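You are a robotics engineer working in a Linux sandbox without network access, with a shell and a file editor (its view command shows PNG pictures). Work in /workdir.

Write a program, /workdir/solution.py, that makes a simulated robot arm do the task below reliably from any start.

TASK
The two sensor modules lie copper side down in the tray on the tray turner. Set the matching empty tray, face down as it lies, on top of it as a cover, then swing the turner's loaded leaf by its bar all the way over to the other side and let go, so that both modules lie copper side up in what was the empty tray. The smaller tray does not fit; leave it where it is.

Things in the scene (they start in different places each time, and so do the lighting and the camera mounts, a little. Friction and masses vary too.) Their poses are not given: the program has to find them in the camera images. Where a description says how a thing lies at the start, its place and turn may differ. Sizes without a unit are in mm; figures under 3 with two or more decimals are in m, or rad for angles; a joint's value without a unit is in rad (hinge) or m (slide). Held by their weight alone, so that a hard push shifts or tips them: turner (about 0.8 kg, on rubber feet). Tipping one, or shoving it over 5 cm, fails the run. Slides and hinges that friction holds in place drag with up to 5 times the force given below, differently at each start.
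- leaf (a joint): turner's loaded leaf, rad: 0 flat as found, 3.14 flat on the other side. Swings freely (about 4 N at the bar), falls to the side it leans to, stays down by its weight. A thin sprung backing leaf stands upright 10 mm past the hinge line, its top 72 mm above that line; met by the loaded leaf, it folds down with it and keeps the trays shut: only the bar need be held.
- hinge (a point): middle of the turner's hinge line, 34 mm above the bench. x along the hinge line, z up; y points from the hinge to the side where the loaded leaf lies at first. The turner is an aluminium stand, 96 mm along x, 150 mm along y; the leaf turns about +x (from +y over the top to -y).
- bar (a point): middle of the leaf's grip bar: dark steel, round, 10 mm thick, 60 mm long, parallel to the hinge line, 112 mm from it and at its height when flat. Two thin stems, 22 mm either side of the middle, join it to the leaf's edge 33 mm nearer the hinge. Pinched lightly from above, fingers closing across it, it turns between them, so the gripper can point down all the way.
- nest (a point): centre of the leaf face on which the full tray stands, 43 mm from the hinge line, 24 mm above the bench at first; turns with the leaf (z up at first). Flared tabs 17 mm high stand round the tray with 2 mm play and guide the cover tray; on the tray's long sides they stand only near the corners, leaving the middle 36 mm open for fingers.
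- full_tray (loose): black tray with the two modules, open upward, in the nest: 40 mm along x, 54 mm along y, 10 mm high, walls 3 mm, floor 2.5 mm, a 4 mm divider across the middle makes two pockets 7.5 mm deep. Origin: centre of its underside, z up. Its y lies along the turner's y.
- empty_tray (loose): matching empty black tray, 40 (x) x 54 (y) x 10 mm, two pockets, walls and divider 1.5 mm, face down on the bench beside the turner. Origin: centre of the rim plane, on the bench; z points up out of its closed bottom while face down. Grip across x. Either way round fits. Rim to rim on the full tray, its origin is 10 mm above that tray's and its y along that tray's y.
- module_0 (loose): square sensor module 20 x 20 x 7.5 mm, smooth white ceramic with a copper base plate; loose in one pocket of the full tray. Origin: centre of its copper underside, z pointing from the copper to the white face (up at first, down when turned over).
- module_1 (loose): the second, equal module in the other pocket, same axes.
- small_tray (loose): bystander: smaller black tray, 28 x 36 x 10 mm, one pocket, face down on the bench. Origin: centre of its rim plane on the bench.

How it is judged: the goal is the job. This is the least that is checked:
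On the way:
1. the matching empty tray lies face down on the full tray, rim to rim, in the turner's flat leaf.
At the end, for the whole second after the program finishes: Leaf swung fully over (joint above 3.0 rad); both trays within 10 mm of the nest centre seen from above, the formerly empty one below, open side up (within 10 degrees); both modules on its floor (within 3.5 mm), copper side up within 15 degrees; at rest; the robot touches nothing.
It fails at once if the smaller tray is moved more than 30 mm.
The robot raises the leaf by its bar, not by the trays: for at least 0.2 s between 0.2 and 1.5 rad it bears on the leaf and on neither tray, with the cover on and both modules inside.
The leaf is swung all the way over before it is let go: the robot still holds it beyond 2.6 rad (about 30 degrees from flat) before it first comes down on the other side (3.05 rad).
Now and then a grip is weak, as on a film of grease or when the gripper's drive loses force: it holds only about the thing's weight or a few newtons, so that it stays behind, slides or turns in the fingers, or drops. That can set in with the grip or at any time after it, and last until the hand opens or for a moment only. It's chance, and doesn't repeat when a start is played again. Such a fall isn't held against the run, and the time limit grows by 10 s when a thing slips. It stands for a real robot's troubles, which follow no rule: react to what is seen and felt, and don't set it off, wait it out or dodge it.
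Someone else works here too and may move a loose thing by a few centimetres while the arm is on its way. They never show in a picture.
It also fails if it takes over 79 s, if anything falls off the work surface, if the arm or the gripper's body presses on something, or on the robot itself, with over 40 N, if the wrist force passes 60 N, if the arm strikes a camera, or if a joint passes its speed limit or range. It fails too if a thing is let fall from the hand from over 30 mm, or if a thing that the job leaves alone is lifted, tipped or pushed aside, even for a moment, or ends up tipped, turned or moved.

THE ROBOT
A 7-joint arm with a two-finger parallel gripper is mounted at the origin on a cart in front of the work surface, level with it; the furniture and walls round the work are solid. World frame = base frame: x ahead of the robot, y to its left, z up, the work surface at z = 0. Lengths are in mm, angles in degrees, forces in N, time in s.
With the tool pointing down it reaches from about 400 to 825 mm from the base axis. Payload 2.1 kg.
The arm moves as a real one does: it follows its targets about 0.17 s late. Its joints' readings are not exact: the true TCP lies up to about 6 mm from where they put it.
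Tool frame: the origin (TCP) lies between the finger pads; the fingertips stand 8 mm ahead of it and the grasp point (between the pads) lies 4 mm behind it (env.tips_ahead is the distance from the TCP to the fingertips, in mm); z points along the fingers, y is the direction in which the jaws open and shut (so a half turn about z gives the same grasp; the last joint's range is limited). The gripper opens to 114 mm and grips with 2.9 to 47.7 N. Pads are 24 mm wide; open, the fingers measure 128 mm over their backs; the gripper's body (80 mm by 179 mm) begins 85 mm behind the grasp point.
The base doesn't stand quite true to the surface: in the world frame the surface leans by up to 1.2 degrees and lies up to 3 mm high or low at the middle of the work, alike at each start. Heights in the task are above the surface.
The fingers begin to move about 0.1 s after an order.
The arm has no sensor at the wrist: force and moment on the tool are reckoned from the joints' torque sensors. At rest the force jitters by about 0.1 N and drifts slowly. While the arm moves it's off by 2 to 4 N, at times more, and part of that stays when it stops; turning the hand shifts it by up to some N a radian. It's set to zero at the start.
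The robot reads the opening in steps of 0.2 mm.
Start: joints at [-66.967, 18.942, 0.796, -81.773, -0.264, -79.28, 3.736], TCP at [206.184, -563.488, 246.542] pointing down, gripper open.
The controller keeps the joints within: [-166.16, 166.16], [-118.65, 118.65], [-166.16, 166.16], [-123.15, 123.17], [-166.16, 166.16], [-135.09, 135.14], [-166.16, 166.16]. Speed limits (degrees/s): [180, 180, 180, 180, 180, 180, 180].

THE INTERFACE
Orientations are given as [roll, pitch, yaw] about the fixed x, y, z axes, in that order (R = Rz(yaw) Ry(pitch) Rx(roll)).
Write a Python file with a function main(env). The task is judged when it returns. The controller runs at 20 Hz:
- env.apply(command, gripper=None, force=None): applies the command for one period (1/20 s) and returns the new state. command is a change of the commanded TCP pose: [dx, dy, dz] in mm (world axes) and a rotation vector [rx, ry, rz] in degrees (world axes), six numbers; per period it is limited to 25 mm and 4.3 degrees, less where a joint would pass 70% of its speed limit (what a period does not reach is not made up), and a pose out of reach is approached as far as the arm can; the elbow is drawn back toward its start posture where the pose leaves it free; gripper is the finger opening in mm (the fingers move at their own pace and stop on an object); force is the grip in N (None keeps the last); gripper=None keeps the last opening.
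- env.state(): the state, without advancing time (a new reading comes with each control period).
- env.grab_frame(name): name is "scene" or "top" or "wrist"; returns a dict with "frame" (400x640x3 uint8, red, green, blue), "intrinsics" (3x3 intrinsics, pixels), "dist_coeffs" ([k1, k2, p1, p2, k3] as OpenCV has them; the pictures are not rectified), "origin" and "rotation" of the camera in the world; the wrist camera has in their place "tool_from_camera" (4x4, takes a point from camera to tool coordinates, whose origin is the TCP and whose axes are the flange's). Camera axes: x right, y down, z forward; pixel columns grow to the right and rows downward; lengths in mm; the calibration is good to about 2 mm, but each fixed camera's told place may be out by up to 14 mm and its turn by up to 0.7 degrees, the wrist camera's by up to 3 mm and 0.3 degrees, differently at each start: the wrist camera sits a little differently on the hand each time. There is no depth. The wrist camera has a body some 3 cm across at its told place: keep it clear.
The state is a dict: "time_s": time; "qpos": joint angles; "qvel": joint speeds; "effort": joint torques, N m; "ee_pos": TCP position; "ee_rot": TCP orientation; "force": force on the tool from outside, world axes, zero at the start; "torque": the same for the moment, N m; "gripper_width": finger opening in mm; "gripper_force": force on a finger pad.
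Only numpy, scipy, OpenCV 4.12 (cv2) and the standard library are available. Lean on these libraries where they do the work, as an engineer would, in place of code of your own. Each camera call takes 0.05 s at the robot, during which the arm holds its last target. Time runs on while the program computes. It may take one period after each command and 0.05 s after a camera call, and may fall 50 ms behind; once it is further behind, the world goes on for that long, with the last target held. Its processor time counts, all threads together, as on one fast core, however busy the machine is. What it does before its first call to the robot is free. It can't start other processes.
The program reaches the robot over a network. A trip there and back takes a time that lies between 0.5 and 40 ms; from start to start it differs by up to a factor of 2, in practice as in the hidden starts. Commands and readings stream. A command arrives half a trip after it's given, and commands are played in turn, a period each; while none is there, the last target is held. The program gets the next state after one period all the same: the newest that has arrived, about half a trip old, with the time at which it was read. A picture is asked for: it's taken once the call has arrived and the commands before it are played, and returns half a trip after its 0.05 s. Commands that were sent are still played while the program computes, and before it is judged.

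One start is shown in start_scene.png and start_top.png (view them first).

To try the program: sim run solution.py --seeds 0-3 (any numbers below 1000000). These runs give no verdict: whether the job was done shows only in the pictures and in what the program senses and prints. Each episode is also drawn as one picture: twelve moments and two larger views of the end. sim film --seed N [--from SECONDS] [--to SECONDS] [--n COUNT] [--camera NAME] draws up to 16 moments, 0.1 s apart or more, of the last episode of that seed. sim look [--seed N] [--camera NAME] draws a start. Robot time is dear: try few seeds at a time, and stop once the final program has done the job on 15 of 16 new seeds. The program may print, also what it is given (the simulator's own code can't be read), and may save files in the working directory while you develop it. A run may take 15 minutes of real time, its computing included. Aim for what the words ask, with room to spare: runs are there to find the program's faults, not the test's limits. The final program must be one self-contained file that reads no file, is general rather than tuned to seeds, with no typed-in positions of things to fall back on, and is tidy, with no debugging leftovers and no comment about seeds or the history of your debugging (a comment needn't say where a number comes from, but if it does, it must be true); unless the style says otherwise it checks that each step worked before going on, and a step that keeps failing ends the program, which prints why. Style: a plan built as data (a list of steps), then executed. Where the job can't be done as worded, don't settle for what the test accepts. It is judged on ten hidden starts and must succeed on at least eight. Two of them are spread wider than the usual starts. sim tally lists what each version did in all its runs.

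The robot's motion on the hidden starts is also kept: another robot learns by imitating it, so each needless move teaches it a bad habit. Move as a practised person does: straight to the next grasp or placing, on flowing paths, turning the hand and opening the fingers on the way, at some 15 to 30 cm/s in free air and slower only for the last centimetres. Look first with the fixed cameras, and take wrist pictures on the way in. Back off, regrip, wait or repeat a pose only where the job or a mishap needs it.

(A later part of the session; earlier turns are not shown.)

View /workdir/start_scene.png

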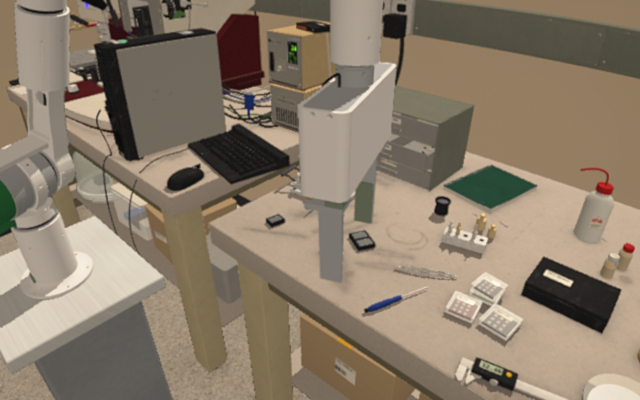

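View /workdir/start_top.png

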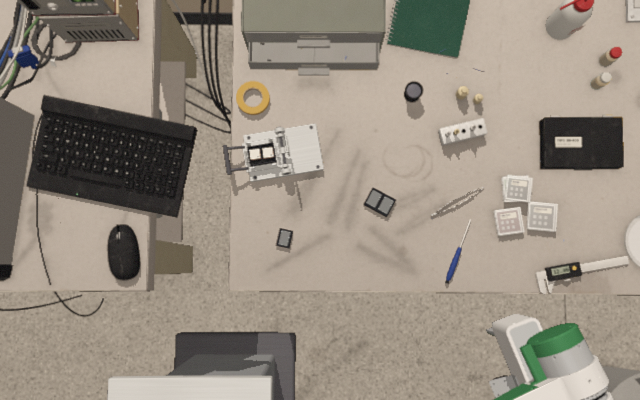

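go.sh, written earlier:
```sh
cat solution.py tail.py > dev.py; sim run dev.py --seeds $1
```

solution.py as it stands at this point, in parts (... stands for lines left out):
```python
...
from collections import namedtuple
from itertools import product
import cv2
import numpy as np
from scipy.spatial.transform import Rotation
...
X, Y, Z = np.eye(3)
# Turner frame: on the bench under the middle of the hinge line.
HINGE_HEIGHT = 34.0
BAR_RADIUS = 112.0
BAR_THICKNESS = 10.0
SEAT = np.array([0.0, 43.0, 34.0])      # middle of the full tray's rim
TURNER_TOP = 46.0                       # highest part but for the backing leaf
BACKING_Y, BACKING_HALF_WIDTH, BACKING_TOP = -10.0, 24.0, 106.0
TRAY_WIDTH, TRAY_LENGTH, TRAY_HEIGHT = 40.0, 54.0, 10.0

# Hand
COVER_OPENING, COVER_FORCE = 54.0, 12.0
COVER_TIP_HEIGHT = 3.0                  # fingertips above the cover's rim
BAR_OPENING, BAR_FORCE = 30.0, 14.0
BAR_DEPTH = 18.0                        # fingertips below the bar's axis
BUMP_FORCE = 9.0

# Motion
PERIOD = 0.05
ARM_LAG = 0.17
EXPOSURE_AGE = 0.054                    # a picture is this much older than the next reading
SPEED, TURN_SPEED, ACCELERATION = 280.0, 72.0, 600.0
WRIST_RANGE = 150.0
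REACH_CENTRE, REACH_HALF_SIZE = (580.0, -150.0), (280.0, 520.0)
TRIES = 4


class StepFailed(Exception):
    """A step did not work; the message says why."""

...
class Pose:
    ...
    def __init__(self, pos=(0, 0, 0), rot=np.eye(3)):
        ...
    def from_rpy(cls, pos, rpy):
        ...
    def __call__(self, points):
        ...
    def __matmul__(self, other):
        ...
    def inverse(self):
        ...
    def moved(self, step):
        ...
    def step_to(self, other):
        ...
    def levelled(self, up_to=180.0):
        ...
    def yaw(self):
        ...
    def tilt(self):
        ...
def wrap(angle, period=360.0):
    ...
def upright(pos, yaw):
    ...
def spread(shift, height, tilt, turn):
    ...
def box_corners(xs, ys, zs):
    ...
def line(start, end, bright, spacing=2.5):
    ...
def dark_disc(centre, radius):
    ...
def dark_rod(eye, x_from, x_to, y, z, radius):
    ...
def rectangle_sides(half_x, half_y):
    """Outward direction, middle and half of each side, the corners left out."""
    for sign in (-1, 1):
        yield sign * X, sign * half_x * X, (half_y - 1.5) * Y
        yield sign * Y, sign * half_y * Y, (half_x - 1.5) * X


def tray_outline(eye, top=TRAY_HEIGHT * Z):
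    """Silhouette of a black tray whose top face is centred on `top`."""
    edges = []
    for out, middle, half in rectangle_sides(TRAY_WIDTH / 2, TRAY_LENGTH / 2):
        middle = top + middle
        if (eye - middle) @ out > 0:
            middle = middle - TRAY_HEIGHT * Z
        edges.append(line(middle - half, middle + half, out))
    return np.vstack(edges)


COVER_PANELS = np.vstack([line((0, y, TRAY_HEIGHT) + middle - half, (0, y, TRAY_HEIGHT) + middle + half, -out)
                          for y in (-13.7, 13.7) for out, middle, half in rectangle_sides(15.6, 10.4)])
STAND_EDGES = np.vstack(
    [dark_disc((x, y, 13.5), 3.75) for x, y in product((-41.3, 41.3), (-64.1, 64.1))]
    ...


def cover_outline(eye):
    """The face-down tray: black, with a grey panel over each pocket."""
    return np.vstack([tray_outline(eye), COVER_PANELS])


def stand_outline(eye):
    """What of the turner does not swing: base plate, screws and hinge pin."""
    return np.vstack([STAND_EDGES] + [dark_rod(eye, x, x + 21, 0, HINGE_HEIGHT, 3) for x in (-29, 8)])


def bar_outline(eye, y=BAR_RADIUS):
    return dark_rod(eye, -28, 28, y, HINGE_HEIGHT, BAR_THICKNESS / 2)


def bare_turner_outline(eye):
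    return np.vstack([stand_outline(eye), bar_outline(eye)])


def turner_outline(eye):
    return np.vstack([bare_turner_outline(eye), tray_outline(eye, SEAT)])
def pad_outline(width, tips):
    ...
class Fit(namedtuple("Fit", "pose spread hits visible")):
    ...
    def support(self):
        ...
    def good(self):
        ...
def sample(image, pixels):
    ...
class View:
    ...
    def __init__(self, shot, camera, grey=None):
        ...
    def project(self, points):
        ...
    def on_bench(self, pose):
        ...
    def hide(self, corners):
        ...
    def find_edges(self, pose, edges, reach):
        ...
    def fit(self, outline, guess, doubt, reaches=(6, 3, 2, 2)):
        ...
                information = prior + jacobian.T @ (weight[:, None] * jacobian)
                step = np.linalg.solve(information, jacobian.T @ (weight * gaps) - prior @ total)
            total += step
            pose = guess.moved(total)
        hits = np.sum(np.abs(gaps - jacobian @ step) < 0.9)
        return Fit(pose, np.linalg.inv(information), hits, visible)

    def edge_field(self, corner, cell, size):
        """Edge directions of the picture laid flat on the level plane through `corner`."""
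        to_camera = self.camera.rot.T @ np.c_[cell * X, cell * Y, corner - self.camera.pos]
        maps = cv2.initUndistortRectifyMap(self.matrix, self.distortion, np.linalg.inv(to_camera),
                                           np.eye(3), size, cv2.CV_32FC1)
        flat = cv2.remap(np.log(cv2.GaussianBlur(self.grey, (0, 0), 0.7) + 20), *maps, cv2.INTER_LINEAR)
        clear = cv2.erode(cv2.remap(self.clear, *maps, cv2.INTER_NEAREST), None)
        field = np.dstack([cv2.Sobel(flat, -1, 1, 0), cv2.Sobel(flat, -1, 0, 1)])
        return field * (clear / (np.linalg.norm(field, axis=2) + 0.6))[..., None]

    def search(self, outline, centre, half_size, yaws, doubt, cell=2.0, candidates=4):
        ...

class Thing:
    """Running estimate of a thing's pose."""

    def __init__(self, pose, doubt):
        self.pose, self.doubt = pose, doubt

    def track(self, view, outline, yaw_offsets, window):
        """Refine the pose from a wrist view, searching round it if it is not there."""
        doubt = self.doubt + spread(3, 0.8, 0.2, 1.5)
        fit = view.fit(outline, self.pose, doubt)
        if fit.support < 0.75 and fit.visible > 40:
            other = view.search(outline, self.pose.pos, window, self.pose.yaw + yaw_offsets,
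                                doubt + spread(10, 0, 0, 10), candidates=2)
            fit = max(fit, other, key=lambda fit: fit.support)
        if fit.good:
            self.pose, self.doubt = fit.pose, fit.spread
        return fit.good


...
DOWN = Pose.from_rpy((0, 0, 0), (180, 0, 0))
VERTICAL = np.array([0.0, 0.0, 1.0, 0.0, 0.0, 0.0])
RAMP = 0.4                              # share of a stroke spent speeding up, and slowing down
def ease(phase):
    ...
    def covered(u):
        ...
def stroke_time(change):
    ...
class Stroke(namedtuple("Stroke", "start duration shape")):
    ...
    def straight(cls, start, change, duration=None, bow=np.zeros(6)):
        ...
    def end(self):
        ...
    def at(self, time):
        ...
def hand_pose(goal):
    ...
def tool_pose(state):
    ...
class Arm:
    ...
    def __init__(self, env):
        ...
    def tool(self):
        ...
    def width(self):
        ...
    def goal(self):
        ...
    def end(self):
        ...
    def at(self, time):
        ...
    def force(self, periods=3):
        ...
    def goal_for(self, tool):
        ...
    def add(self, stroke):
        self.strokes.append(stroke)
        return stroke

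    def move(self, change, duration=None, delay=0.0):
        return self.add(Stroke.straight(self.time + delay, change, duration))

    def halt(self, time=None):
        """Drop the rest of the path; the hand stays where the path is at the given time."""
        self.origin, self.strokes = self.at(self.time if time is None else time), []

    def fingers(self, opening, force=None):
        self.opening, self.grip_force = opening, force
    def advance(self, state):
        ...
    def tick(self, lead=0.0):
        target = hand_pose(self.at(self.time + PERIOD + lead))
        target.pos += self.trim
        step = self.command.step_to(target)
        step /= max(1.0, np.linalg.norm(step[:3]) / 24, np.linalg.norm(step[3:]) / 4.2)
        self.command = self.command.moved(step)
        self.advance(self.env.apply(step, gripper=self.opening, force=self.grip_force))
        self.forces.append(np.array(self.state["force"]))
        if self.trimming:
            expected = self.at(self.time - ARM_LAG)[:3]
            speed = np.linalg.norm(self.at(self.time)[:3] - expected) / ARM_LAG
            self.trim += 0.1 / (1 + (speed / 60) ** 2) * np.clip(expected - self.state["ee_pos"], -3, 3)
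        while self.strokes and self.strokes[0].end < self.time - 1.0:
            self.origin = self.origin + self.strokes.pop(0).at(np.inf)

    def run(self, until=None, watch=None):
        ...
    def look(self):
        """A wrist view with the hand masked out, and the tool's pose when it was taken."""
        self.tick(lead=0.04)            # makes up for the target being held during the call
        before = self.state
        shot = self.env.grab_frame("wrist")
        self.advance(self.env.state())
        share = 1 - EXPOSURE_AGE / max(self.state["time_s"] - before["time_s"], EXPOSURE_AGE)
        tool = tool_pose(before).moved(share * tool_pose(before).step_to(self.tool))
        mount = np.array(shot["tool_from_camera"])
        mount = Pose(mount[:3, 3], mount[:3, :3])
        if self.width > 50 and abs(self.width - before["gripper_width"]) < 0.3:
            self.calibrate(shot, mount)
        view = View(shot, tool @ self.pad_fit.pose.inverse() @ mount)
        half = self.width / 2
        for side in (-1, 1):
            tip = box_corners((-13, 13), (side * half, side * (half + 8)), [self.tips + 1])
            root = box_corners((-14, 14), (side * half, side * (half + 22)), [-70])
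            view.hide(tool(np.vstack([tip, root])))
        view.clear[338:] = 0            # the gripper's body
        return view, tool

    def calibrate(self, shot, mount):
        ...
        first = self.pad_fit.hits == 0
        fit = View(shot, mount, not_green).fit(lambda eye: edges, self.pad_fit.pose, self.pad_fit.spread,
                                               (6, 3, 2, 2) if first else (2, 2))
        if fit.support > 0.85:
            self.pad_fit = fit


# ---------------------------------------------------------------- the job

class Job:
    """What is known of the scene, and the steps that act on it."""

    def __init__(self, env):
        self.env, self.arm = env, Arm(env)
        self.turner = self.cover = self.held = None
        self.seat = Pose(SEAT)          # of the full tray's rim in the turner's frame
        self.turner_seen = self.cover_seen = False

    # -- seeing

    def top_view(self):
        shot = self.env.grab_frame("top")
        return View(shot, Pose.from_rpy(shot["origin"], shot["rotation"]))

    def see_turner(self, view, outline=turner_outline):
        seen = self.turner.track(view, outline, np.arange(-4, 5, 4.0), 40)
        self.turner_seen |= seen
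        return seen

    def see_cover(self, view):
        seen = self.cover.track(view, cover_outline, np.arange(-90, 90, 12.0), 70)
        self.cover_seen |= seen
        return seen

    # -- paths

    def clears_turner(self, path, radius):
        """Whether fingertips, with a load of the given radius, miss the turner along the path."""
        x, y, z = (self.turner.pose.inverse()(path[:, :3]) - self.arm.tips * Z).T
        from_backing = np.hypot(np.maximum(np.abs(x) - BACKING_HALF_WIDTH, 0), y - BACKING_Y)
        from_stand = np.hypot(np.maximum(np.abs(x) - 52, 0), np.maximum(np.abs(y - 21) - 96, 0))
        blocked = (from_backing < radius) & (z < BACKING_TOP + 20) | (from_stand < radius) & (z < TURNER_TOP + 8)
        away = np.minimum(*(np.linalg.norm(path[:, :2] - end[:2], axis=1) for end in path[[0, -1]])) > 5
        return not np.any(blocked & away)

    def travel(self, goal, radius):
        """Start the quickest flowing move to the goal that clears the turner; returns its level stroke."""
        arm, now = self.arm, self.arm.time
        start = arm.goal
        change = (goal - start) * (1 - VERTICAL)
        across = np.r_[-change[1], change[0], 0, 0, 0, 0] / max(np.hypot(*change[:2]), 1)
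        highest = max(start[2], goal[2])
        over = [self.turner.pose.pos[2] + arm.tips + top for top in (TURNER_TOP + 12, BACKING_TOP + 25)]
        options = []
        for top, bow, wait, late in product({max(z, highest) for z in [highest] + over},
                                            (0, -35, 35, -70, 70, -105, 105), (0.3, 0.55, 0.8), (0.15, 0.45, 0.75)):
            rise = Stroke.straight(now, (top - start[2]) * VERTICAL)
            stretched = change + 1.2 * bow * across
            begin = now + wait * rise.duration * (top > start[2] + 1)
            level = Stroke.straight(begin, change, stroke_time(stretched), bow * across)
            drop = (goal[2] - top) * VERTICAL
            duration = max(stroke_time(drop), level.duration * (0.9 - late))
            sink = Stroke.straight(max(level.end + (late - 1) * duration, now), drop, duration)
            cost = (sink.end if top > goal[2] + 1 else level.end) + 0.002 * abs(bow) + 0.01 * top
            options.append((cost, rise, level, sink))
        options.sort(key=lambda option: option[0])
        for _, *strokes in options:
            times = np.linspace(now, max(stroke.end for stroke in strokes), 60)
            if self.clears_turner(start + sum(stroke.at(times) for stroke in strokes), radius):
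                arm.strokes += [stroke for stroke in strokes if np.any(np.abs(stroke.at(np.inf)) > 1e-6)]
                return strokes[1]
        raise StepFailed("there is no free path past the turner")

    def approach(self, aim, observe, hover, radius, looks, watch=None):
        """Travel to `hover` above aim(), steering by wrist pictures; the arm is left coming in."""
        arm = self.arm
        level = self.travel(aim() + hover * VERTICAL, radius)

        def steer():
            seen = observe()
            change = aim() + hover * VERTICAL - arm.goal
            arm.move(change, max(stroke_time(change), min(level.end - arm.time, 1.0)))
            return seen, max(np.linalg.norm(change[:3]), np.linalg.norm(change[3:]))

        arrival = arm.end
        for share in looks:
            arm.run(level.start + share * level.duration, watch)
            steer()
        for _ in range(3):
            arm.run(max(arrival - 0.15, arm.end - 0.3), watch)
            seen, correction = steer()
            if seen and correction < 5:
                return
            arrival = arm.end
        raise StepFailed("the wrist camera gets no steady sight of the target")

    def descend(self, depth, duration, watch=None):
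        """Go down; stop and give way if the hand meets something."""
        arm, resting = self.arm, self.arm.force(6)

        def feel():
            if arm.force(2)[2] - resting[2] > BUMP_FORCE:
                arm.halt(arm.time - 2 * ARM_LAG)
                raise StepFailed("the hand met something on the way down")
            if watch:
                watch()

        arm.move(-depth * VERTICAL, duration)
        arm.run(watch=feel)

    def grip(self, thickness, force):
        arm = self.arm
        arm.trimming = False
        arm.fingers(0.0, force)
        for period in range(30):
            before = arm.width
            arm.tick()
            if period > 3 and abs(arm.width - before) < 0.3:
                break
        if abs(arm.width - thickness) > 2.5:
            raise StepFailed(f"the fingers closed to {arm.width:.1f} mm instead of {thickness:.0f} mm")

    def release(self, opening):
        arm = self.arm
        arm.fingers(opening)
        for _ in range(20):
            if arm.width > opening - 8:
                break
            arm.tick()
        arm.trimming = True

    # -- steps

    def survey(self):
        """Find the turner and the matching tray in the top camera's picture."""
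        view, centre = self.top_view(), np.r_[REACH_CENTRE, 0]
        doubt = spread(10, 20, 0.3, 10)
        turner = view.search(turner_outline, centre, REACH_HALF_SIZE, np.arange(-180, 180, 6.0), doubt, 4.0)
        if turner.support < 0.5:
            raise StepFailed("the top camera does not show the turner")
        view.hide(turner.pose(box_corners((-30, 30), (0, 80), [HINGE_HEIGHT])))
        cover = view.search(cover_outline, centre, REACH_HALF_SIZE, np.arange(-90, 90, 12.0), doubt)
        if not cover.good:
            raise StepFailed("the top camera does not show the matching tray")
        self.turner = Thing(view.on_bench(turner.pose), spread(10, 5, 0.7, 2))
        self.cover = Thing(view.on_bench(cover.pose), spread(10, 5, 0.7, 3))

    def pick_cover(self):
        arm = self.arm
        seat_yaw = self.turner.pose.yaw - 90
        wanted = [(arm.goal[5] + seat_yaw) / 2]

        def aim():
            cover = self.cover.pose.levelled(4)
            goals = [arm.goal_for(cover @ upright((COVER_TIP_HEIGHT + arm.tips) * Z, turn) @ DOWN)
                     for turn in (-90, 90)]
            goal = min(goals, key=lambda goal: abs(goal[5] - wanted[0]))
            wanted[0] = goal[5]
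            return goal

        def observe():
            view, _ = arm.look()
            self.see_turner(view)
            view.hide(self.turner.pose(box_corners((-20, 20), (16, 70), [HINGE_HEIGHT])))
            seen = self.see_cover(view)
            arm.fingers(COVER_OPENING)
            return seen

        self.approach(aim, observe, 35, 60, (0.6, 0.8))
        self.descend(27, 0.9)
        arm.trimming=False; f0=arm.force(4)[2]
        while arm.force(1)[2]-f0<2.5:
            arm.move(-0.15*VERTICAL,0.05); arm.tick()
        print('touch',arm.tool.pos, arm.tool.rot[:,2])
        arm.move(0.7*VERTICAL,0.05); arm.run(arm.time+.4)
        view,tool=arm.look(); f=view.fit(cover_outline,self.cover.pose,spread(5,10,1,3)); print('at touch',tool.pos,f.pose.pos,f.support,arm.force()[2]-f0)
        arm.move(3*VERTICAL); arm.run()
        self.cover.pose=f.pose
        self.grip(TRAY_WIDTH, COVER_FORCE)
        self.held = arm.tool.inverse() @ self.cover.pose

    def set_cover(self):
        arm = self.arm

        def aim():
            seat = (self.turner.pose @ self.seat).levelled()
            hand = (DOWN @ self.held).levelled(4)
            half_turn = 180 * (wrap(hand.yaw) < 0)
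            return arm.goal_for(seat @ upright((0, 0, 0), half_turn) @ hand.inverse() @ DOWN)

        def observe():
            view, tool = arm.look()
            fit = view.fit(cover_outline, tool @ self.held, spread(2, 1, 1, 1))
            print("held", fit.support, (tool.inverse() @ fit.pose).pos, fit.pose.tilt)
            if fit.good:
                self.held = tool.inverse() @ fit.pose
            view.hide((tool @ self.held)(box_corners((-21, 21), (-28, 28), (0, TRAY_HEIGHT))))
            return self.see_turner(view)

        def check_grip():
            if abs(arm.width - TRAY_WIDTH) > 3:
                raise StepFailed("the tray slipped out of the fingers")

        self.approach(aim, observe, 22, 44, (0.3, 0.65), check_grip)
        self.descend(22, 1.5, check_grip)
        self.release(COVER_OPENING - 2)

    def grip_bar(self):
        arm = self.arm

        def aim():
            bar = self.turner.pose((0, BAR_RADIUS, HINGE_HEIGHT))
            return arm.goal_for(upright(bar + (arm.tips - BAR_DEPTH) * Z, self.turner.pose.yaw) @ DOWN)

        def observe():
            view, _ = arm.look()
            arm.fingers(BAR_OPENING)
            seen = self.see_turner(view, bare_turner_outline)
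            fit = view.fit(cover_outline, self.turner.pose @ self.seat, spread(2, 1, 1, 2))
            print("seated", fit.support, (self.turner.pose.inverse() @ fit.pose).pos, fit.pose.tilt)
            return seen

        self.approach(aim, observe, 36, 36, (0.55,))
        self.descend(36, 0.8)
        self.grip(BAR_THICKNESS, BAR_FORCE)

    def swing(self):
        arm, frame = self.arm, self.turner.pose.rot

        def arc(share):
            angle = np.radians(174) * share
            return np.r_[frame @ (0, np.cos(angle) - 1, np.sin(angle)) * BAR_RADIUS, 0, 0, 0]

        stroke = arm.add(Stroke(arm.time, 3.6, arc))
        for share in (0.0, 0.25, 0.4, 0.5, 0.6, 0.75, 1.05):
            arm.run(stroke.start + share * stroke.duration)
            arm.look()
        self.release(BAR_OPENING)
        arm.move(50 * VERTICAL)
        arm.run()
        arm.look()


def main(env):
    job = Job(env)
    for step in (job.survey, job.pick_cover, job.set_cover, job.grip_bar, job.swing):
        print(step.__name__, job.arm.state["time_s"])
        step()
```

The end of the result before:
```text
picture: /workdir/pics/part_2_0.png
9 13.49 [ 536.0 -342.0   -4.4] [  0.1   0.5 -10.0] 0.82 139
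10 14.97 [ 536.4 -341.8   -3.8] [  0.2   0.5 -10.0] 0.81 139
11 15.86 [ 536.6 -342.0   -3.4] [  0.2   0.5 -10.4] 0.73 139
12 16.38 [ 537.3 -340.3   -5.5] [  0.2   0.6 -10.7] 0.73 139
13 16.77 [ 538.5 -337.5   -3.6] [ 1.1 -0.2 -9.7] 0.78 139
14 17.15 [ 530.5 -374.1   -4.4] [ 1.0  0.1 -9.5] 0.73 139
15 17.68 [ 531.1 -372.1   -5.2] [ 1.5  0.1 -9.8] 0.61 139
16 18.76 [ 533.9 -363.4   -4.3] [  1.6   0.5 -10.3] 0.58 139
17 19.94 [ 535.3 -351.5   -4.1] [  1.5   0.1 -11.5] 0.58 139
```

```bash
cd /workdir; python3 - <<'E'
s=open('solution.py').read()
def rep(a,b):
    global s
    assert s.count(a)==1,a
    s=s.replace(a,b)
s=s[:s.index("# ---------------------------------------------------------------- the job")]
rep('''TRAY_WIDTH, TRAY_LENGTH, TRAY_HEIGHT = 40.0, 54.0, 10.0
''','''TRAY_WIDTH, TRAY_LENGTH, TRAY_HEIGHT = 40.0, 54.0, 10.0
TURNER_PARTS = np.array([               # boxes standing on the bench: x from, to, y from, to, top
    (-48, 48, -75, 75, 14),             # base plate
    (-30, 30, 0, 79, 24),               # leaf
    (-50, 50, -9, 9, 44),               # hinge
    (-13, 13, 9, 14, 41), (-13, 13, 72, 77, 41),                        # tabs at the tray's ends
    *[(x, x + 5, y, y + 9, 41) for x in (-27, 22) for y in (16, 61)],   # tabs at its corners
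    (-25, -19, 75, 110, 37), (19, 25, 75, 110, 37),                     # stems
    (-30, 30, 107, 117, 39),            # bar
    (-BACKING_HALF_WIDTH, BACKING_HALF_WIDTH, -14, -8, BACKING_TOP)], float)
''')
rep('''COVER_OPENING, COVER_FORCE = 54.0, 12.0
COVER_TIP_HEIGHT = 3.0                  # fingertips above the cover's rim
BAR_OPENING, BAR_FORCE = 30.0, 14.0
BAR_DEPTH = 18.0                        # fingertips below the bar's axis
BUMP_FORCE = 9.0
''','''COVER_MARGIN, COVER_FORCE = 13.0, 12.0  # opening beyond the tray's size, and grip
COVER_TIP_HEIGHT = 3.0                  # fingertips above the cover's rim
BAR_OPENING, BAR_FORCE = 28.0, 9.0
BAR_DEPTH = 19.0                        # fingertips below the bar's axis
ARC_SAG = 4.0                           # keeps the hand from lifting the turner at the top of the swing
BUMP_FORCE = 6.0
DEPTH_BIAS = 5.7                        # judged by the pads, things look this much too far; found by touch
''')
rep("280.0, 72.0, 600.0\nWRIST_RANGE = 150.0\n","280.0, 72.0, 500.0\nNEAREST_REACH = 430.0\n")
rep('''def tray_outline(eye, top=TRAY_HEIGHT * Z):
    """Silhouette of a black tray whose top face is centred on `top`."""
    edges = []
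    for out, middle, half in rectangle_sides(TRAY_WIDTH / 2, TRAY_LENGTH / 2):
        middle = top + middle
        if (eye - middle) @ out > 0:
            middle = middle - TRAY_HEIGHT * Z
        edges.append(line(middle - half, middle + half, out))
''','''def tray_outline(eye, top=TRAY_HEIGHT * Z, size=(TRAY_WIDTH, TRAY_LENGTH), stacked=False):
    """Silhouette of a black tray whose top face is centred on `top`.

    Where it stands on another black tray, its lower edges do not show.
    """
    edges = []
    for out, middle, half in rectangle_sides(size[0] / 2, size[1] / 2):
        middle = top + middle
        if (eye - middle) @ out > 0:
            if stacked:
                continue
            middle = middle - TRAY_HEIGHT * Z
        edges.append(line(middle - half, middle + half, out))
''')
rep('''def stand_outline(eye):''','''def stacked_cover_outline(eye):
    return np.vstack([tray_outline(eye, stacked=True), COVER_PANELS])


def small_tray_outline(eye):
    return tray_outline(eye, size=(28, 36))


def full_tray_outline(eye):
    return tray_outline(eye, np.zeros(3))


def stand_outline(eye):''')
rep('''def bare_turner_outline(eye):''','''def held_bar_outline(eye):
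    """The tips of the bar's two ends, about the bar's middle."""
    edges = []
    for end, angle in product((-1, 1), np.radians(np.linspace(-30, 30, 7))):
        up = -1 if end * eye[0] > 30 else 1
        out = np.array([0, np.sin(angle), up * np.cos(angle)])
        edges.append(np.r_[30 * end * X + BAR_THICKNESS / 2 * out, np.cross(X, out), end * X])
    return np.array(edges)


def bare_turner_outline(eye):''')
rep('''    def edge_field(''','''    def agreement(self, pose, edges):
        """Share of the visible edge points that lie on an edge in the picture."""
        gaps, _, visible = self.find_edges(pose, edges, 2)
        return np.sum(np.abs(gaps) < 1.5) / max(visible, len(edges) / 3)

    def edge_field(''')
rep('''    def track(self, view, outline, yaw_offsets, window):
        """Refine the pose from a wrist view, searching round it if it is not there."""
        doubt = self.doubt + spread(3, 0.8, 0.2, 1.5)
        fit = view.fit(outline, self.pose, doubt)
        if fit.support < 0.75 and fit.visible > 40:
''','''    def track(self, view, outline, yaw_offsets=None, window=None):
        """Refine the pose from a wrist view; given a window, search it if the thing is not there."""
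        doubt = self.doubt + spread(3, 0.8, 0.2, 1.5)
        fit = view.fit(outline, self.pose, doubt)
        if window and fit.support < 0.7 and fit.visible > 40:
''')
rep('''        self.origin, self.strokes = self.at(self.time if time is None else time), []
''','''        self.origin, self.strokes = self.at(time), []

    def brake(self):
        """Drop the rest of the path and slow down smoothly."""
        here = self.at(self.time)
        velocity = (here - self.at(self.time - PERIOD)) / PERIOD
        tail = Stroke.straight(self.time - (1 - RAMP), velocity * (1 - RAMP), 1.0)
        self.origin, self.strokes = here - tail.at(self.time), [tail]
''')
rep("def halt(self, time=None):","def halt(self, time):")
rep('''            speed = np.linalg.norm(self.at(self.time)[:3] - expected) / ARM_LAG
            self.trim += 0.1 /''','''            velocity = (self.at(self.time)[:3] - expected) / ARM_LAG
            speed = np.abs(velocity) + 0.3 * np.linalg.norm(velocity)
            self.trim += 0.12 /''')
rep('''        view = View(shot, tool @ self.pad_fit.pose.inverse() @ mount)
''','''        hand = tool @ Pose(-DEPTH_BIAS * Z)
        view = View(shot, hand @ self.pad_fit.pose.inverse() @ mount)
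''')
rep("view.hide(tool(np.vstack","view.hide(hand(np.vstack")
s+='''# ---------------------------------------------------------------- the job

class Grasp(namedtuple("Grasp", "turn offset")):
    """A grip on the cover: the hand's turn against it, and its offset along the pads."""

    @property
    def size(self):
        return TRAY_WIDTH if self.turn % 180 else TRAY_LENGTH

    def frame(self):
        """The upright frame midway between the fingertips, in the cover's frame."""
        return upright(COVER_TIP_HEIGHT * Z, self.turn) @ Pose(self.offset * X)

    def hand_points(self):
        """Points on the open fingers' backs and round the gripper's body, in the cover's frame."""
        back = (self.size + COVER_MARGIN) / 2 + 7
        fingers = [(x, side * (y + z / 7), z) for x, side, y, z in
                   product((-12, -6, 0, 6, 12), (-1, 1), (back - 7, back), (0, 20, 35))]
        body = box_corners(np.linspace(-40, 40, 5), np.linspace(-90, 90, 10), [97])
        return self.frame()(np.vstack([fingers, body]))


PLACING_GRASPS = [Grasp(90, offset) for offset in (0, -4, 4)]
DRAGGING_GRASPS = [Grasp(turn, offset) for offset in (0, -8, 8, -16, 16) for turn in (90, 0)]
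COVER_RIM = tray_outline(Z)[::3, :3] * (1, 1, 0)


def clearance(points, boxes):
    """Least distance from the points to boxes standing on the bench."""
    points = points[:, None]
    beside = np.maximum(boxes[:, [0, 2]] - points[..., :2], points[..., :2] - boxes[:, [1, 3]])
    gaps = np.dstack([beside, points[..., 2] - boxes[:, 4]])
    return np.linalg.norm(np.maximum(gaps, 0), axis=2).min()


class Job:
    """What is known of the scene, and the steps that act on it."""

    def __init__(self, env):
        self.env, self.arm = env, Arm(env)
        self.turner = self.cover = None
        self.held = None                # the cover in the tool's frame
        self.seat = Pose(SEAT)          # the full tray's rim in the turner's frame
        self.obstacles = TURNER_PARTS
        self.turner_seen = False
        self.leaf_over = False

    # -- seeing

    def see_turner(self, view):
        """Track the turner with its leaf flat and the full tray uncovered."""
        window = None if self.turner_seen else 45
        seen = self.turner.track(view, turner_outline, np.arange(-3, 4, 3.0), window)
        self.turner_seen |= seen
        return seen

    def see_seat(self, view):
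        fit = view.fit(full_tray_outline, self.turner.pose @ self.seat, spread(0.6, 0.2, 0.1, 0.5), (2, 2))
        if fit.hits > 0.7 * max(fit.visible, 20):
            self.seat = self.turner.pose.inverse() @ fit.pose

    def see_held_cover(self, view, tool):
        for doubt, reaches in ((spread(2, 1, 1, 1), (4, 2, 2)), (spread(6, 6, 15, 3), (12, 8, 4, 2, 2))):
            fit = view.fit(cover_outline, tool @ self.held, doubt, reaches)
            if fit.support > 0.7:
                self.held = tool.inverse() @ fit.pose
                view.hide(fit.pose(box_corners((-21, 21), (-28, 28), (0, TRAY_HEIGHT))))
                return
        raise StepFailed("the tray no longer sits in the fingers")

    def cover_is_seated(self, view):
        seat = self.turner.pose @ self.seat
        fit = view.fit(stacked_cover_outline, seat, spread(2, 1.5, 2, 2))
        error = seat.inverse() @ fit.pose
        print("seated", error.pos, error.tilt, error.yaw, fit.support, view.agreement(fit.pose, COVER_PANELS))
        return (view.agreement(fit.pose, COVER_PANELS) > 0.75 and error.tilt < 3.5
                and np.hypot(*error.pos[:2]) < 3.5 and abs(error.pos[2]) < 3)

    def see_leaf(self, view):
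        """The side on which the leaf lies flat: 1 as at first, -1 swung over, 0 if neither shows."""
        for side in (1, -1):
            def outline(eye):
                return np.vstack([stand_outline(eye), bar_outline(eye, side * BAR_RADIUS)])
            fit = view.search(outline, self.turner.pose.pos, 30, self.turner.pose.yaw + np.arange(-6, 7, 3.0),
                              spread(10, 2, 0.7, 4), candidates=2)
            bar = bar_outline(fit.pose.inverse()(view.camera.pos), side * BAR_RADIUS)
            print("leaf", side, fit.pose.pos, fit.support, view.agreement(fit.pose, bar))
            if fit.support > 0.5 and view.agreement(fit.pose, bar) > 0.6:
                self.turner = Thing(fit.pose, fit.spread)
                return side
        return 0

    # -- choosing grasps and paths

    def room_for(self, grasp, cover):
        return clearance((self.turner.pose.inverse() @ cover)(grasp.hand_points()), self.obstacles)

    def room_to_lift(self, cover):
        """Clearance above a tray on the bench; one that lies on the turner has nothing over it."""
        cover = self.turner.pose.inverse() @ cover
        return np.inf if cover.pos[2] > 6 else clearance(cover(COVER_RIM), TURNER_PARTS)

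    def choose_grasp(self):
        """A grasp from which the cover can be set down, or else one to drag it clear with."""
        cover = self.cover.pose
        liftable = self.room_to_lift(cover) > 3
        for grasp in PLACING_GRASPS * liftable + DRAGGING_GRASPS:
            if self.room_for(grasp, cover) > 2:
                return grasp, liftable and grasp in PLACING_GRASPS
        return max(PLACING_GRASPS, key=lambda grasp: self.room_for(grasp, cover)), True

    def free_spot(self, grasp):
        """The shortest drag that leaves room for a placing grasp, not going far out from the turner."""
        cover, hinge = self.cover.pose, self.turner.pose.pos
        limit = max(np.linalg.norm(cover.pos - hinge) + 15, 130)
        for distance, angle in product((15, 30, 45, 60, 80, 100), np.radians(np.arange(0, 360, 20))):
            shift = distance * np.array([np.cos(angle), np.sin(angle), 0])
            *way, spot = [Pose(share * shift) @ cover for share in (0.2, 0.4, 0.6, 0.8, 1.0)]
            if (np.linalg.norm(spot.pos - hinge) < limit and np.hypot(*spot.pos[:2]) > NEAREST_REACH
                    and min(self.room_for(PLACING_GRASPS[0], spot), self.room_to_lift(spot)) > 7
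                    and all(self.room_for(grasp, pose) > 2 for pose in way + [spot])):
                return shift
        raise StepFailed("there is no room to drag the tray clear of the turner")

    def clears_turner(self, path, radius):
        """Whether fingertips, with a load of the given radius, miss the turner along the path."""
        x, y, z = (self.turner.pose.inverse()(path[:, :3]) - self.arm.tips * Z).T
        from_backing = np.hypot(np.maximum(np.abs(x) - BACKING_HALF_WIDTH, 0), y - BACKING_Y)
        from_stand = np.hypot(np.maximum(np.abs(x) - 52, 0), np.maximum(np.abs(y - 21) - 96, 0))
        blocked = ((from_backing < radius) & (z < BACKING_TOP + 20)
                   | (from_stand < radius) & (z < TURNER_TOP + 6) | (z < 25))
        away = np.minimum(*(np.linalg.norm(path[:, :2] - end[:2], axis=1) for end in path[[0, -1]])) > 3
        return not np.any(blocked & away)

    # -- moving

    def travel(self, goal, radius):
        """Start the quickest flowing move to the goal that clears the turner; returns its level stroke."""
        arm, now = self.arm, self.arm.time
        start = arm.goal
        change = (goal - start) * (1 - VERTICAL)
        across = np.r_[-change[1], change[0], 0, 0, 0, 0] / max(np.hypot(*change[:2]), 1)
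        over = [self.turner.pose.pos[2] + arm.tips + top for top in (TURNER_TOP + 12, BACKING_TOP + 25)]
        options = []
        for top, bow in product({max(z, start[2], goal[2]) for z in over}, (0, -35, 35, -70, 70, -105, 105)):
            up, down = (top - start[2]) * VERTICAL, (goal[2] - top) * VERTICAL
            rise = Stroke.straight(now, up)
            duration = stroke_time(change + 1.5 * bow * across)
            for wait, late in product((0.3, 0.55, 0.85) if up[2] > 3 else [0], (0.25, 0.5, 0.85) if down[2] < -3 else [0]):
                level = Stroke.straight(now + wait * rise.duration, change, duration, bow * across)
                sinking = max(stroke_time(down), duration * (0.95 - late))
                sink = Stroke.straight(max(level.end + (late - 1) * sinking, now), down, sinking)
                options.append((sink.end + 0.002 * abs(bow) + 0.01 * top, rise, level, sink))
        for _, *strokes in sorted(options, key=lambda option: option[0]):
            times = np.linspace(now, max(stroke.end for stroke in strokes), 60)
            if self.clears_turner(start + sum(stroke.at(times) for stroke in strokes), radius):
                arm.strokes += strokes
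                return strokes[1]
        raise StepFailed("there is no free path past the turner")

    def approach(self, aim, observe, hover, radius, looks, early, watch=None):
        """Travel to `hover` above aim() and go down to it, steering by wrist pictures.

        Pictures are taken at the shares `looks` of the way, `early` seconds before the hover
        point and once on the way down. Returns whether the hand met something going down.
        """
        arm = self.arm
        level = self.travel(aim() + hover * VERTICAL, radius)
        arrival = arm.end

        def steer(height, duration=0.0):
            change = aim() + height * VERTICAL - arm.goal
            stroke = arm.move(change, max(stroke_time(change), duration))
            return stroke, max(np.linalg.norm(change[:3]), np.linalg.norm(change[3:]))

        for share in looks:
            arm.run(level.start + share * level.duration, watch)
            observe()
            steer(hover, min(level.end - arm.time, 1.0))
        for _ in range(4):
            arm.run(max(arrival, arm.end - 0.1) - early, watch)
            seen = observe()
            stroke, correction = steer(hover)
            if seen and correction < 6:
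                descent = arm.move(-hover * VERTICAL, 0.8 + hover / 140)
                arm.run(descent.start + 0.42 * descent.duration, watch)
                seen = observe()
                if seen and np.linalg.norm((aim() - arm.goal)[:3]) < 5:
                    steer(0)
                    return self.finish_descent(watch)
                arm.brake()
                stroke, _ = steer(hover)
            arrival = stroke.end + early
        raise StepFailed("the wrist camera gets no steady sight of the target")

    def finish_descent(self, watch=None):
        """Play the rest of the way down; if the hand meets something, stop there and return True."""
        arm, free = self.arm, self.arm.force(8)[2]
        while arm.time < arm.end:
            arm.tick()
            if watch:
                watch()
            if arm.force(1)[2] - free > BUMP_FORCE:
                arm.trimming = False
                arm.halt(arm.time - ARM_LAG)
                arm.origin[2] = arm.state["ee_pos"][2] + 1
                return True
        return False

    def grip(self, thickness, force):
        arm = self.arm
        arm.fingers(0.0, force)
        for period in range(30):
            before = arm.width
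            arm.tick()
            arm.trimming &= period < 2
            if period > 2 and abs(arm.width - before) < 0.5:
                break
        if abs(arm.width - thickness) > 2.5:
            raise StepFailed(f"the fingers closed to {arm.width:.1f} mm instead of {thickness:.0f} mm")

    def release(self, opening):
        arm = self.arm
        arm.fingers(opening)
        for _ in range(20):
            if arm.width > opening - 9:
                break
            arm.tick()
        arm.trimming, self.held = True, None

    def grasp_cover(self):
        """Close the fingers on the cover; returns the grasp and whether it is one for placing."""
        arm = self.arm
        choice = self.choose_grasp()
        yaw = (arm.goal[5] + self.turner.pose.yaw - 90) / 2

        def aim():
            nonlocal yaw
            frame = self.cover.pose.levelled(5) @ choice[0].frame()
            goals = [arm.goal_for(frame @ upright(arm.tips * Z, turn) @ DOWN) for turn in (0, 180)]
            goal = min(goals, key=lambda goal: abs(goal[5] - yaw))
            yaw = goal[5]
            return goal

        def observe():
            nonlocal choice
            view, _ = arm.look()
            if self.cover.pose.pos[2] < self.turner.pose.pos[2] + 12:
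                self.see_turner(view)
                view.hide(self.turner.pose(box_corners((-20, 20), (16, 70), [HINGE_HEIGHT])))
            seen = self.cover.track(view, cover_outline, np.arange(-90, 90, 12.0), 70)
            if not choice[1] or self.room_for(choice[0], self.cover.pose) < 2 or self.room_to_lift(self.cover.pose) < 3:
                choice = self.choose_grasp()
            arm.fingers(choice[0].size + COVER_MARGIN)
            return seen

        far = np.linalg.norm((aim() - arm.goal)[:2]) > 200
        bumped = self.approach(aim, observe, 54, 60 if far else 40, (0.55, 0.8) if far else (), 0.4)
        if bumped and arm.goal[2] - aim()[2] > 4:
            raise StepFailed("the fingers met something on the way down to the tray")
        self.grip(choice[0].size, COVER_FORCE)
        self.held = arm.tool.inverse() @ self.cover.pose
        return choice

    # -- steps

    def survey(self):
        """Find the turner and both loose trays in the top camera's picture."""
        shot = self.env.grab_frame("top")
        view = View(shot, Pose.from_rpy(shot["origin"], shot["rotation"]))
        doubt = spread(10, 20, 0.3, 10)
        fit = view.search(turner_outline, np.r_[REACH_CENTRE, 0], REACH_HALF_SIZE,
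                          np.arange(-180, 180, 6.0), doubt, 4.0)
        if not fit.good:
            raise StepFailed("the top camera does not show the turner")
        self.turner = Thing(view.on_bench(fit.pose), spread(10, 5, 0.7, 2))
        view.hide(fit.pose(box_corners((-48, 48), (-75, 80), (0, HINGE_HEIGHT))))
        fit = view.search(cover_outline, self.turner.pose.pos, 380, np.arange(-90, 90, 12.0), doubt)
        if not fit.good:
            raise StepFailed("the top camera does not show the matching tray")
        self.cover = Thing(view.on_bench(fit.pose), spread(10, 5, 0.7, 3))
        view.hide(fit.pose(box_corners((-22, 22), (-29, 29), (0, TRAY_HEIGHT))))
        fit = view.search(small_tray_outline, self.cover.pose.pos, 150, np.arange(-90, 90, 15.0), doubt)
        if fit.support > 0.75:
            x, y, _ = self.turner.pose.inverse()(view.on_bench(fit.pose).pos)
            self.obstacles = np.vstack([TURNER_PARTS, (x - 25, x + 25, y - 25, y + 25, TRAY_HEIGHT)])

    def pick_cover(self):
        """Grip the cover across its width, first dragging it out if the turner is in the way."""
        arm = self.arm
        grasp, for_placing = self.grasp_cover()
        if not for_placing:
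            shift = self.free_spot(grasp)
            arm.move(np.r_[shift, 0, 0, 0], 0.8 + np.linalg.norm(shift) / 120)
            arm.run()
            self.cover = Thing(arm.tool @ self.held, spread(5, 1, 0.7, 3))
            self.release(grasp.size + COVER_MARGIN)
            if not self.grasp_cover()[1]:
                raise StepFailed("the tray still lies too close to the turner")

    def set_cover(self):
        """Carry the cover to the nest and let go of it rim to rim on the full tray."""
        arm = self.arm

        def aim():
            seat = (self.turner.pose @ self.seat).levelled()
            cover = (DOWN @ self.held).levelled(4)
            half_turn = upright((0, 0, 0), 180 * (cover.yaw < 0))
            return arm.goal_for(seat @ half_turn @ cover.inverse() @ DOWN)

        def observe():
            view, tool = arm.look()
            self.see_held_cover(view, tool)
            seen = self.see_turner(view)
            if seen:
                self.see_seat(view)
            print("seat", self.seat.pos, self.seat.yaw, "held", self.held.pos)
            return seen

        def check_grip():
            if abs(arm.width - TRAY_WIDTH) > 3:
                raise StepFailed("the tray slipped out of the fingers")

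        arm.trimming = True
        if self.approach(aim, observe, 22, 44, (0.55,), 0.05, check_grip) and arm.goal[2] - aim()[2] > 4:
            arm.move(12 * VERTICAL)
            arm.run(watch=check_grip)
            raise StepFailed("the tray caught on the nest")
        self.cover = Thing(self.turner.pose @ self.seat, spread(3, 3, 3, 3))
        self.release(TRAY_WIDTH + COVER_MARGIN)

    def grip_bar(self):
        """Pinch the bar, checking on the way that the cover is seated."""
        arm = self.arm
        # Far out, the hand leans back to keep its body and camera off what stands behind the turner.
        lean = np.interp(self.turner.pose.pos[0], (570, 650), (0, 12))
        seated = False

        def aim():
            bar = Pose.from_rpy(self.turner.pose((0, BAR_RADIUS, HINGE_HEIGHT)), (0, -lean, self.turner.pose.yaw))
            return arm.goal_for(bar @ Pose((arm.tips - BAR_DEPTH) * Z) @ DOWN)

        def observe():
            nonlocal seated
            view, _ = arm.look()
            arm.fingers(BAR_OPENING)
            view.hide(self.turner.pose(box_corners((-25, 25), (-13, -9), (50, BACKING_TOP))))
            seen = self.turner.track(view, bare_turner_outline, np.arange(-6, 7, 3.0), 30)
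            seated = self.cover_is_seated(view) or seated
            if seen and not seated:
                raise StepFailed("the cover is not seated on the full tray")
            return seen

        if self.approach(aim, observe, 43, 36, (0.4,), 0.3):
            raise StepFailed("the fingers met something on the way down to the bar")
        self.grip(BAR_THICKNESS, BAR_FORCE)

    def swing_leaf(self):
        """Lead the bar over the hinge and down to just above its rest on the other side."""
        arm, frame = self.arm, self.turner.pose.rot
        unloaded = arm.force(6)
        hand_from_bar = arm.tool.pos - self.turner.pose((0, BAR_RADIUS, HINGE_HEIGHT))
        sweep = np.pi - 2.0 / BAR_RADIUS

        def arc(share):
            angle = sweep * share
            sag = ARC_SAG * np.sin(angle) ** 2
            return np.r_[frame @ (0, BAR_RADIUS * (np.cos(angle) - 1), BAR_RADIUS * np.sin(angle) - sag), 0, 0, 0]

        arm.move(np.r_[arm.tool.pos - arm.goal[:3], 0, 0, 0], 1.0)
        swing = arm.add(Stroke(arm.time, 4.0, arc))

        def follow():
            """Give way to a pull or a hard push along the leaf."""
            if arm.width < BAR_THICKNESS - 4:
                raise StepFailed("the bar slipped out of the fingers")
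            angle = sweep * ease((arm.time - ARM_LAG - swing.start) / swing.duration)
            push = (arm.force(2) - unloaded) @ frame @ (0, np.cos(angle), np.sin(angle))
            arm.origin[2] += np.clip(push - np.clip(push, -1.5, 6), -6, 6) * np.sin(angle) * PERIOD

        arm.run(swing.start + 0.76 * swing.duration, follow)
        view, tool = arm.look()
        bar = view.fit(held_bar_outline, Pose(tool.pos - hand_from_bar, frame),
                       spread(2, 7, 0.01, 0.01), (9, 4, 2))
        print("bar", bar.hits, bar.visible, hand_from_bar, tool.pos - bar.pose.pos)
        if bar.hits >= 10:
            hand_from_bar[2] = tool.pos[2] - bar.pose.pos[2]
        view.hide(np.vstack([self.turner.pose(box_corners((-32, 32), [0], (24, 46))),
                             bar.pose(box_corners((-32, 32), [0], (-12, 12)))]))
        self.turner.track(view, stand_outline, np.arange(-6, 7, 3.0), 30)
        rest = self.turner.pose((0, -BAR_RADIUS, HINGE_HEIGHT + 2.0)) + hand_from_bar
        change = rest - arm.goal[:3]
        change -= (change @ frame[:, 0]) * frame[:, 0]
        print("rest", change, self.turner.pose.pos)
        arm.move(np.r_[change, 0, 0, 0], swing.end - arm.time)
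        arm.run(swing.start + 0.86 * swing.duration, follow)
        self.finish_descent()

    def let_go(self):
        """Open the fingers, rise clear and check that the leaf lies swung over."""
        arm = self.arm
        self.release(BAR_OPENING)
        arm.move(55 * VERTICAL, 0.8)
        arm.run(arm.end - 0.3)
        arm.fingers(2 * BAR_OPENING)
        arm.run()
        if self.see_leaf(arm.look()[0]) != -1:
            raise StepFailed("the leaf is not seen lying on the other side")

    # -- recoveries; each returns the name of the step to go on with

    def lookouts(self, place):
        """Wrist views of a place: from just above where the hand is, then from higher up."""
        arm = self.arm
        self.held = None
        arm.brake()
        self.release(max(arm.width + COVER_MARGIN, BAR_OPENING))
        floor = self.turner.pose.pos[2] + arm.tips
        arm.move(max(floor + TURNER_TOP + 14 - arm.goal[2], 0) * VERTICAL)
        arm.run(arm.end - 0.2)
        arm.fingers(TRAY_LENGTH + COVER_MARGIN)
        arm.run()
        yield arm.look()[0]
        for height, back in ((BACKING_TOP + 30, 30), (220, 70)):
            goal = arm.goal * (1, 1, 1, 0, 0, 1)
            goal[:3] = upright((*place[:2], floor + height), goal[5])(-back * X)
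            self.travel(goal, 45)
            arm.run()
            yield arm.look()[0]

    def find_cover(self):
        """After a mishap with the cover: it may be in the hand, on the bench or on the turner."""
        arm = self.arm
        if self.held and abs(arm.width - TRAY_WIDTH) < 2:
            arm.brake()
            arm.run()
            try:
                self.see_held_cover(*arm.look())
                return "set cover"
            except StepFailed:
                pass
        place = (arm.tool @ self.held if self.held else self.cover.pose).pos
        for view in self.lookouts(place):
            self.turner.track(view, bare_turner_outline)
            if self.cover_is_seated(view):
                return "grip bar"
            fits = [view.search(cover_outline, np.r_[place[:2], self.turner.pose.pos[2] + height], 130,
                                np.arange(-90, 90, 12.0), doubt)
                    for height, doubt in ((0, spread(10, 1, 0.7, 10)), (15, spread(10, 10, 15, 10)),
                                          (38, spread(10, 10, 15, 10)))]
            fits = [fit for fit in fits if fit.good and view.agreement(fit.pose, COVER_PANELS) > 0.75]
            if fits:
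                fit = fits[0] if fits[0].support > 0.85 else max(fits, key=lambda fit: fit.support)
                self.cover = Thing(fit.pose, fit.spread)
                return "pick cover"
        raise StepFailed("the matching tray is nowhere to be seen lying face down")

    def find_leaf(self):
        """After a mishap with the bar: the leaf has fallen to one side or the other."""
        for view in self.lookouts(self.turner.pose.pos):
            side = self.see_leaf(view)
            if side == -1:
                return None
            if side == 1:
                return "grip bar" if self.cover_is_seated(view) else self.find_cover()
        raise StepFailed("the leaf is not seen lying flat on either side")


Step = namedtuple("Step", "name action recovery")

PLAN = [
    Step("survey", Job.survey, lambda job: "survey"),
    Step("pick cover", Job.pick_cover, Job.find_cover),
    Step("set cover", Job.set_cover, Job.find_cover),
    Step("grip bar", Job.grip_bar, Job.find_leaf),
    Step("swing leaf", Job.swing_leaf, Job.find_leaf),
    Step("let go", Job.let_go, Job.find_leaf),
]


def execute(plan, job):
    """Run the steps in turn; after a failure, go on with the step that its recovery names."""
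    names = [step.name for step in plan] + [None]
    failures = dict.fromkeys(names, 0)
    index = 0
    while index < len(plan):
        step = plan[index]
        print(f"{job.arm.state['time_s']:5.1f} s  {step.name}")
        try:
            step.action(job)
            index += 1
        except StepFailed as failure:
            print(f"{job.arm.state['time_s']:5.1f} s  {step.name} failed: {failure}")
            failures[step.name] += 1
            if failures[step.name] >= TRIES:
                raise StepFailed(f"'{step.name}' failed {TRIES} times, last because {failure}")
            index = names.index(step.recovery(job))


def main(env):
    job = Job(env)
    try:
        execute(PLAN, job)
        print("Done: the leaf lies swung over.")
    except StepFailed as failure:
        job.arm.brake()
        job.arm.run()
        print(f"Giving up: {failure}.")
'''
s=s.replace("        self.leaf_over = False\n","")
open('solution.py','w').write(s)
E
bash go.sh 1-2
```

```text
seed 1: ran (1.94 s, 0.57 s of it while the program computed)
  peaks (forces smoothed over 0.04 s; joint_speed as a share of its limit): {'wrist_N': 0.15, 'joint_speed': 0.0}
  printed:
      0.0 s  survey
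      0.0 s  pick cover
    Traceback (most recent call last):
      File "/workdir/dev.py", line 1079, in main
        try: _main(W())
             ~~~~~^^^^^
      File "/workdir/dev.py", line 1049, in main
        execute(PLAN, job)
        ~~~~~~~^^^^^^^^^^^
      File "/workdir/dev.py", line 1036, in execute
        step.action(job)
        ~~~~~~~~~~~^^^^^
      File "/workdir/dev.py", line 837, in pick_cover
        grasp, for_placing = self.grasp_cover()
                             ~~~~~~~~~~~~~~~~^^
      File "/workdir/dev.py", line 780, in grasp_cover
        choice = self.choose_grasp()
      File "/workdir/dev.py", line 653, in choose_grasp
        for grasp in PLACING_GRASPS * liftable + DRAGGING_GRASPS:
                     ~~~~~~~~~~~~~~~^~~~~~~~~~
    TypeError: can't multiply sequence by non-int of type 'numpy.bool'
    tag 147640 pad [0. 0. 0.]
seed 2: ran (1.92 s, 0.55 s of it while the program computed)
  peaks (forces smoothed over 0.04 s; joint_speed as a share of its limit): {'wrist_N': 0.15, 'joint_speed': 0.0}
  printed:
      0.0 s  survey
      0.0 s  pick cover
    Traceback (most recent call last):
      File "/workdir/dev.py", line 1079, in main
        try: _main(W())
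             ~~~~~^^^^^
      File "/workdir/dev.py", line 1049, in main
        execute(PLAN, job)
        ~~~~~~~^^^^^^^^^^^
      File "/workdir/dev.py", line 1036, in execute
        step.action(job)
        ~~~~~~~~~~~^^^^^
      File "/workdir/dev.py", line 837, in pick_cover
        grasp, for_placing = self.grasp_cover()
                             ~~~~~~~~~~~~~~~~^^
      File "/workdir/dev.py", line 780, in grasp_cover
        choice = self.choose_grasp()
      File "/workdir/dev.py", line 653, in choose_grasp
        for grasp in PLACING_GRASPS * liftable + DRAGGING_GRASPS:
                     ~~~~~~~~~~~~~~~^~~~~~~~~~
    TypeError: can't multiply sequence by non-int of type 'numpy.bool'
    tag 149558 pad [0. 0. 0.]
2 run
```

```bash
cd /workdir; sed -i 's/for grasp in PLACING_GRASPS \* liftable + DRAGGING_GRASPS:/for grasp in (PLACING_GRASPS if liftable else []) + DRAGGING_GRASPS:/' solution.py
cat > touch.py <<'E'

_grip = Job.grip
def grip2(self, t, f):
    arm = self.arm
    if t > 20:
        arm.run(arm.time + .2); z0 = arm.tool.pos[2]; f0 = arm.force(4)[2]
        while arm.force(1)[2] - f0 < 2.0:
            arm.move(-0.2 * VERTICAL, 0.05); arm.tick()
        print('TOUCH: tips minus estimated bench', arm.tool.pos[2] - 8 - self.cover.pose.pos[2], 'travel', z0 - arm.tool.pos[2])
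        arm.move(4 * VERTICAL); arm.run()
    _grip(self, t, f)
Job.grip = grip2
E
cat solution.py touch.py tail.py > dev.py; sim run dev.py --seeds 1-3
```

```text
seed 1: ran (24.51 s, 0.74 s of it while the program computed)
  peaks (forces smoothed over 0.04 s; joint_speed as a share of its limit): {'wrist_N': 11.4, 'joint_speed': 0.67}
  printed:
      0.0 s  survey
      0.0 s  pick cover
    TOUCH: tips minus estimated bench 1.4243142816602599 travel 0.5658806382600989
      5.7 s  set cover
      6.1 s  set cover failed: the tray slipped out of the fingers
    seated [0. 0. 0.] 0.0 -1.9186000873443106e-16 0.0 0.0
      7.2 s  pick cover
    TOUCH: tips minus estimated bench 0.46595114115546143 travel 1.719096481869328
     10.6 s  set cover
    seat [ 0. 43. 34.] 0.0 held [-0.84 -0.2  12.92]
    seat [-0.03 43.03 34.  ] -0.008170230084020744 held [-1.01 -0.15 13.01]
    seat [-0.   43.05 33.99] 0.019403149694814475 held [-1.   -0.12 13.12]
    seat [ 0.04 43.31 34.  ] -0.016709688836584306 held [-1.04 -0.2  13.1 ]
     14.2 s  grip bar
    seated [-0.81 -1.12 -2.28] 1.415833147661644 0.2030466826765098 1.0 1.0
    seated [-0.39 -1.78 -1.65] 2.2441872410039605 0.3531322971736178 0.9897959183673469 1.0
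    seated [-0.37 -1.85 -1.59] 2.0312000140410826 0.46258259580382605 0.9019607843137255 1.0
     17.8 s  swing leaf
    bar 14 14 [  0.08  -0.51 -13.29] [ -1.07  -1.07 -14.06]
    rest [ -1.3  -13.12  -0.8 ] [ 631.91 -272.85    1.22]
     21.8 s  let go
    leaf 1 [ 633.2  -263.12    0.1 ] 0.5859375 0.045454545454545456
    leaf -1 [ 632.95 -264.36    1.86] 0.6666666666666666 0.9090909090909091
    Done: the leaf lies swung over.
    tag 147640 pad [-0.19 -3.34 -2.58]
seed 2: ran (21.11 s, 0.71 s of it while the program computed)
  peaks (forces smoothed over 0.04 s; joint_speed as a share of its limit): {'wrist_N': 10.85, 'joint_speed': 0.44}; upsets: ['empty_tray was moved 19 mm at 2.4 s']
  printed:
      0.0 s  survey
      0.0 s  pick cover
    TOUCH: tips minus estimated bench 0.5554112266557572 travel 1.3660778970096885
      6.4 s  set cover
    seat [ 0. 43. 34.] 0.0 held [ 0.42 -0.22  8.63]
      8.3 s  set cover failed: the tray no longer sits in the fingers
      9.0 s  set cover
    seat [ 0.1 43.5 34. ] 0.0911418179309216 held [ 0.68 -0.05  8.18]
    seat [ 0.07 43.54 34.  ] 0.11990292010533299 held [ 0.69 -0.06  8.1 ]
    seat [ 0.07 43.62 34.  ] 0.1030259090510139 held [ 0.6  -0.03  8.26]
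     10.8 s  grip bar
    seated [-0.45 -1.13 -2.33] 1.273527223737858 0.4253061902109464 1.0 1.0
    seated [-0.66 -1.91 -1.86] 2.274204286856062 0.34411961746999165 0.9811320754716981 1.0
    seated [-0.6  -1.93 -1.62] 2.3405778483896267 0.5693930235355164 0.9803921568627451 1.0
     14.4 s  swing leaf
    bar 14 14 [ -1.79   0.05 -13.28] [ -1.6   -0.57 -13.23]
    rest [ -1.05 -12.89  -1.43] [ 571.86 -179.7     3.32]
     18.4 s  let go
    leaf 1 [ 572.01 -169.15    1.42] 0.6029411764705882 0.0
    leaf -1 [ 572.24 -170.15    3.1 ] 0.7077922077922078 0.8863636363636364
    Done: the leaf lies swung over.
    tag 149558 pad [-1.08 -0.91 -1.38]
seed 3: ran (20.05 s, 0.72 s of it while the program computed)
  peaks (forces smoothed over 0.04 s; joint_speed as a share of its limit): {'wrist_N': 14.28, 'joint_speed': 0.44}; upsets: ['empty_tray was moved 25 mm at 2.6 s']
  printed:
      0.0 s  survey
      0.0 s  pick cover
    TOUCH: tips minus estimated bench 0.8575911371181737 travel 0.8544101054108779
      7.0 s  set cover
    seat [-0.22 42.85 33.96] 0.0447354606916473 held [-0.62 -0.28 11.1 ]
    seat [-0.13 43.02 33.96] 0.06834189874541768 held [-0.09 -0.22 11.45]
    seat [-0.13 43.02 33.96] 0.06834189874541768 held [-0.25 -0.13 11.7 ]
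      9.8 s  grip bar
    seated [-0.81 -0.22 -2.53] 1.754033226888305 -0.4091058305479739 0.9905660377358491 1.0
    seated [-0.03 -0.85 -1.85] 2.2740167504307545 0.10780928600257213 0.99 1.0
    seated [ 0.02 -0.86 -1.53] 1.6495380054786113 -0.09683269165600407 0.9494949494949495 0.9558823529411765
     13.3 s  swing leaf
    bar 13 14 [ -0.06  -0.37 -13.16] [ -1.06  -1.29 -12.88]
    rest [  3.91 -15.61  -0.23] [ 623.86 -290.87    2.27]
     17.4 s  let go
    leaf 1 [ 621.68 -279.85    1.69] 0.5503875968992248 0.0
    leaf -1 [ 622.55 -282.59    2.31] 0.6688741721854304 0.9090909090909091
    Done: the leaf lies swung over.
    tag 150324 pad [ 0.97 -1.29 -3.07]
seed 1 drawn, picture: /workdir/pics/film_10_1.png
seed 2 drawn, picture: /workdir/pics/film_10_2.png
seed 3 drawn, picture: /workdir/pics/film_10_3.png
3 run
```

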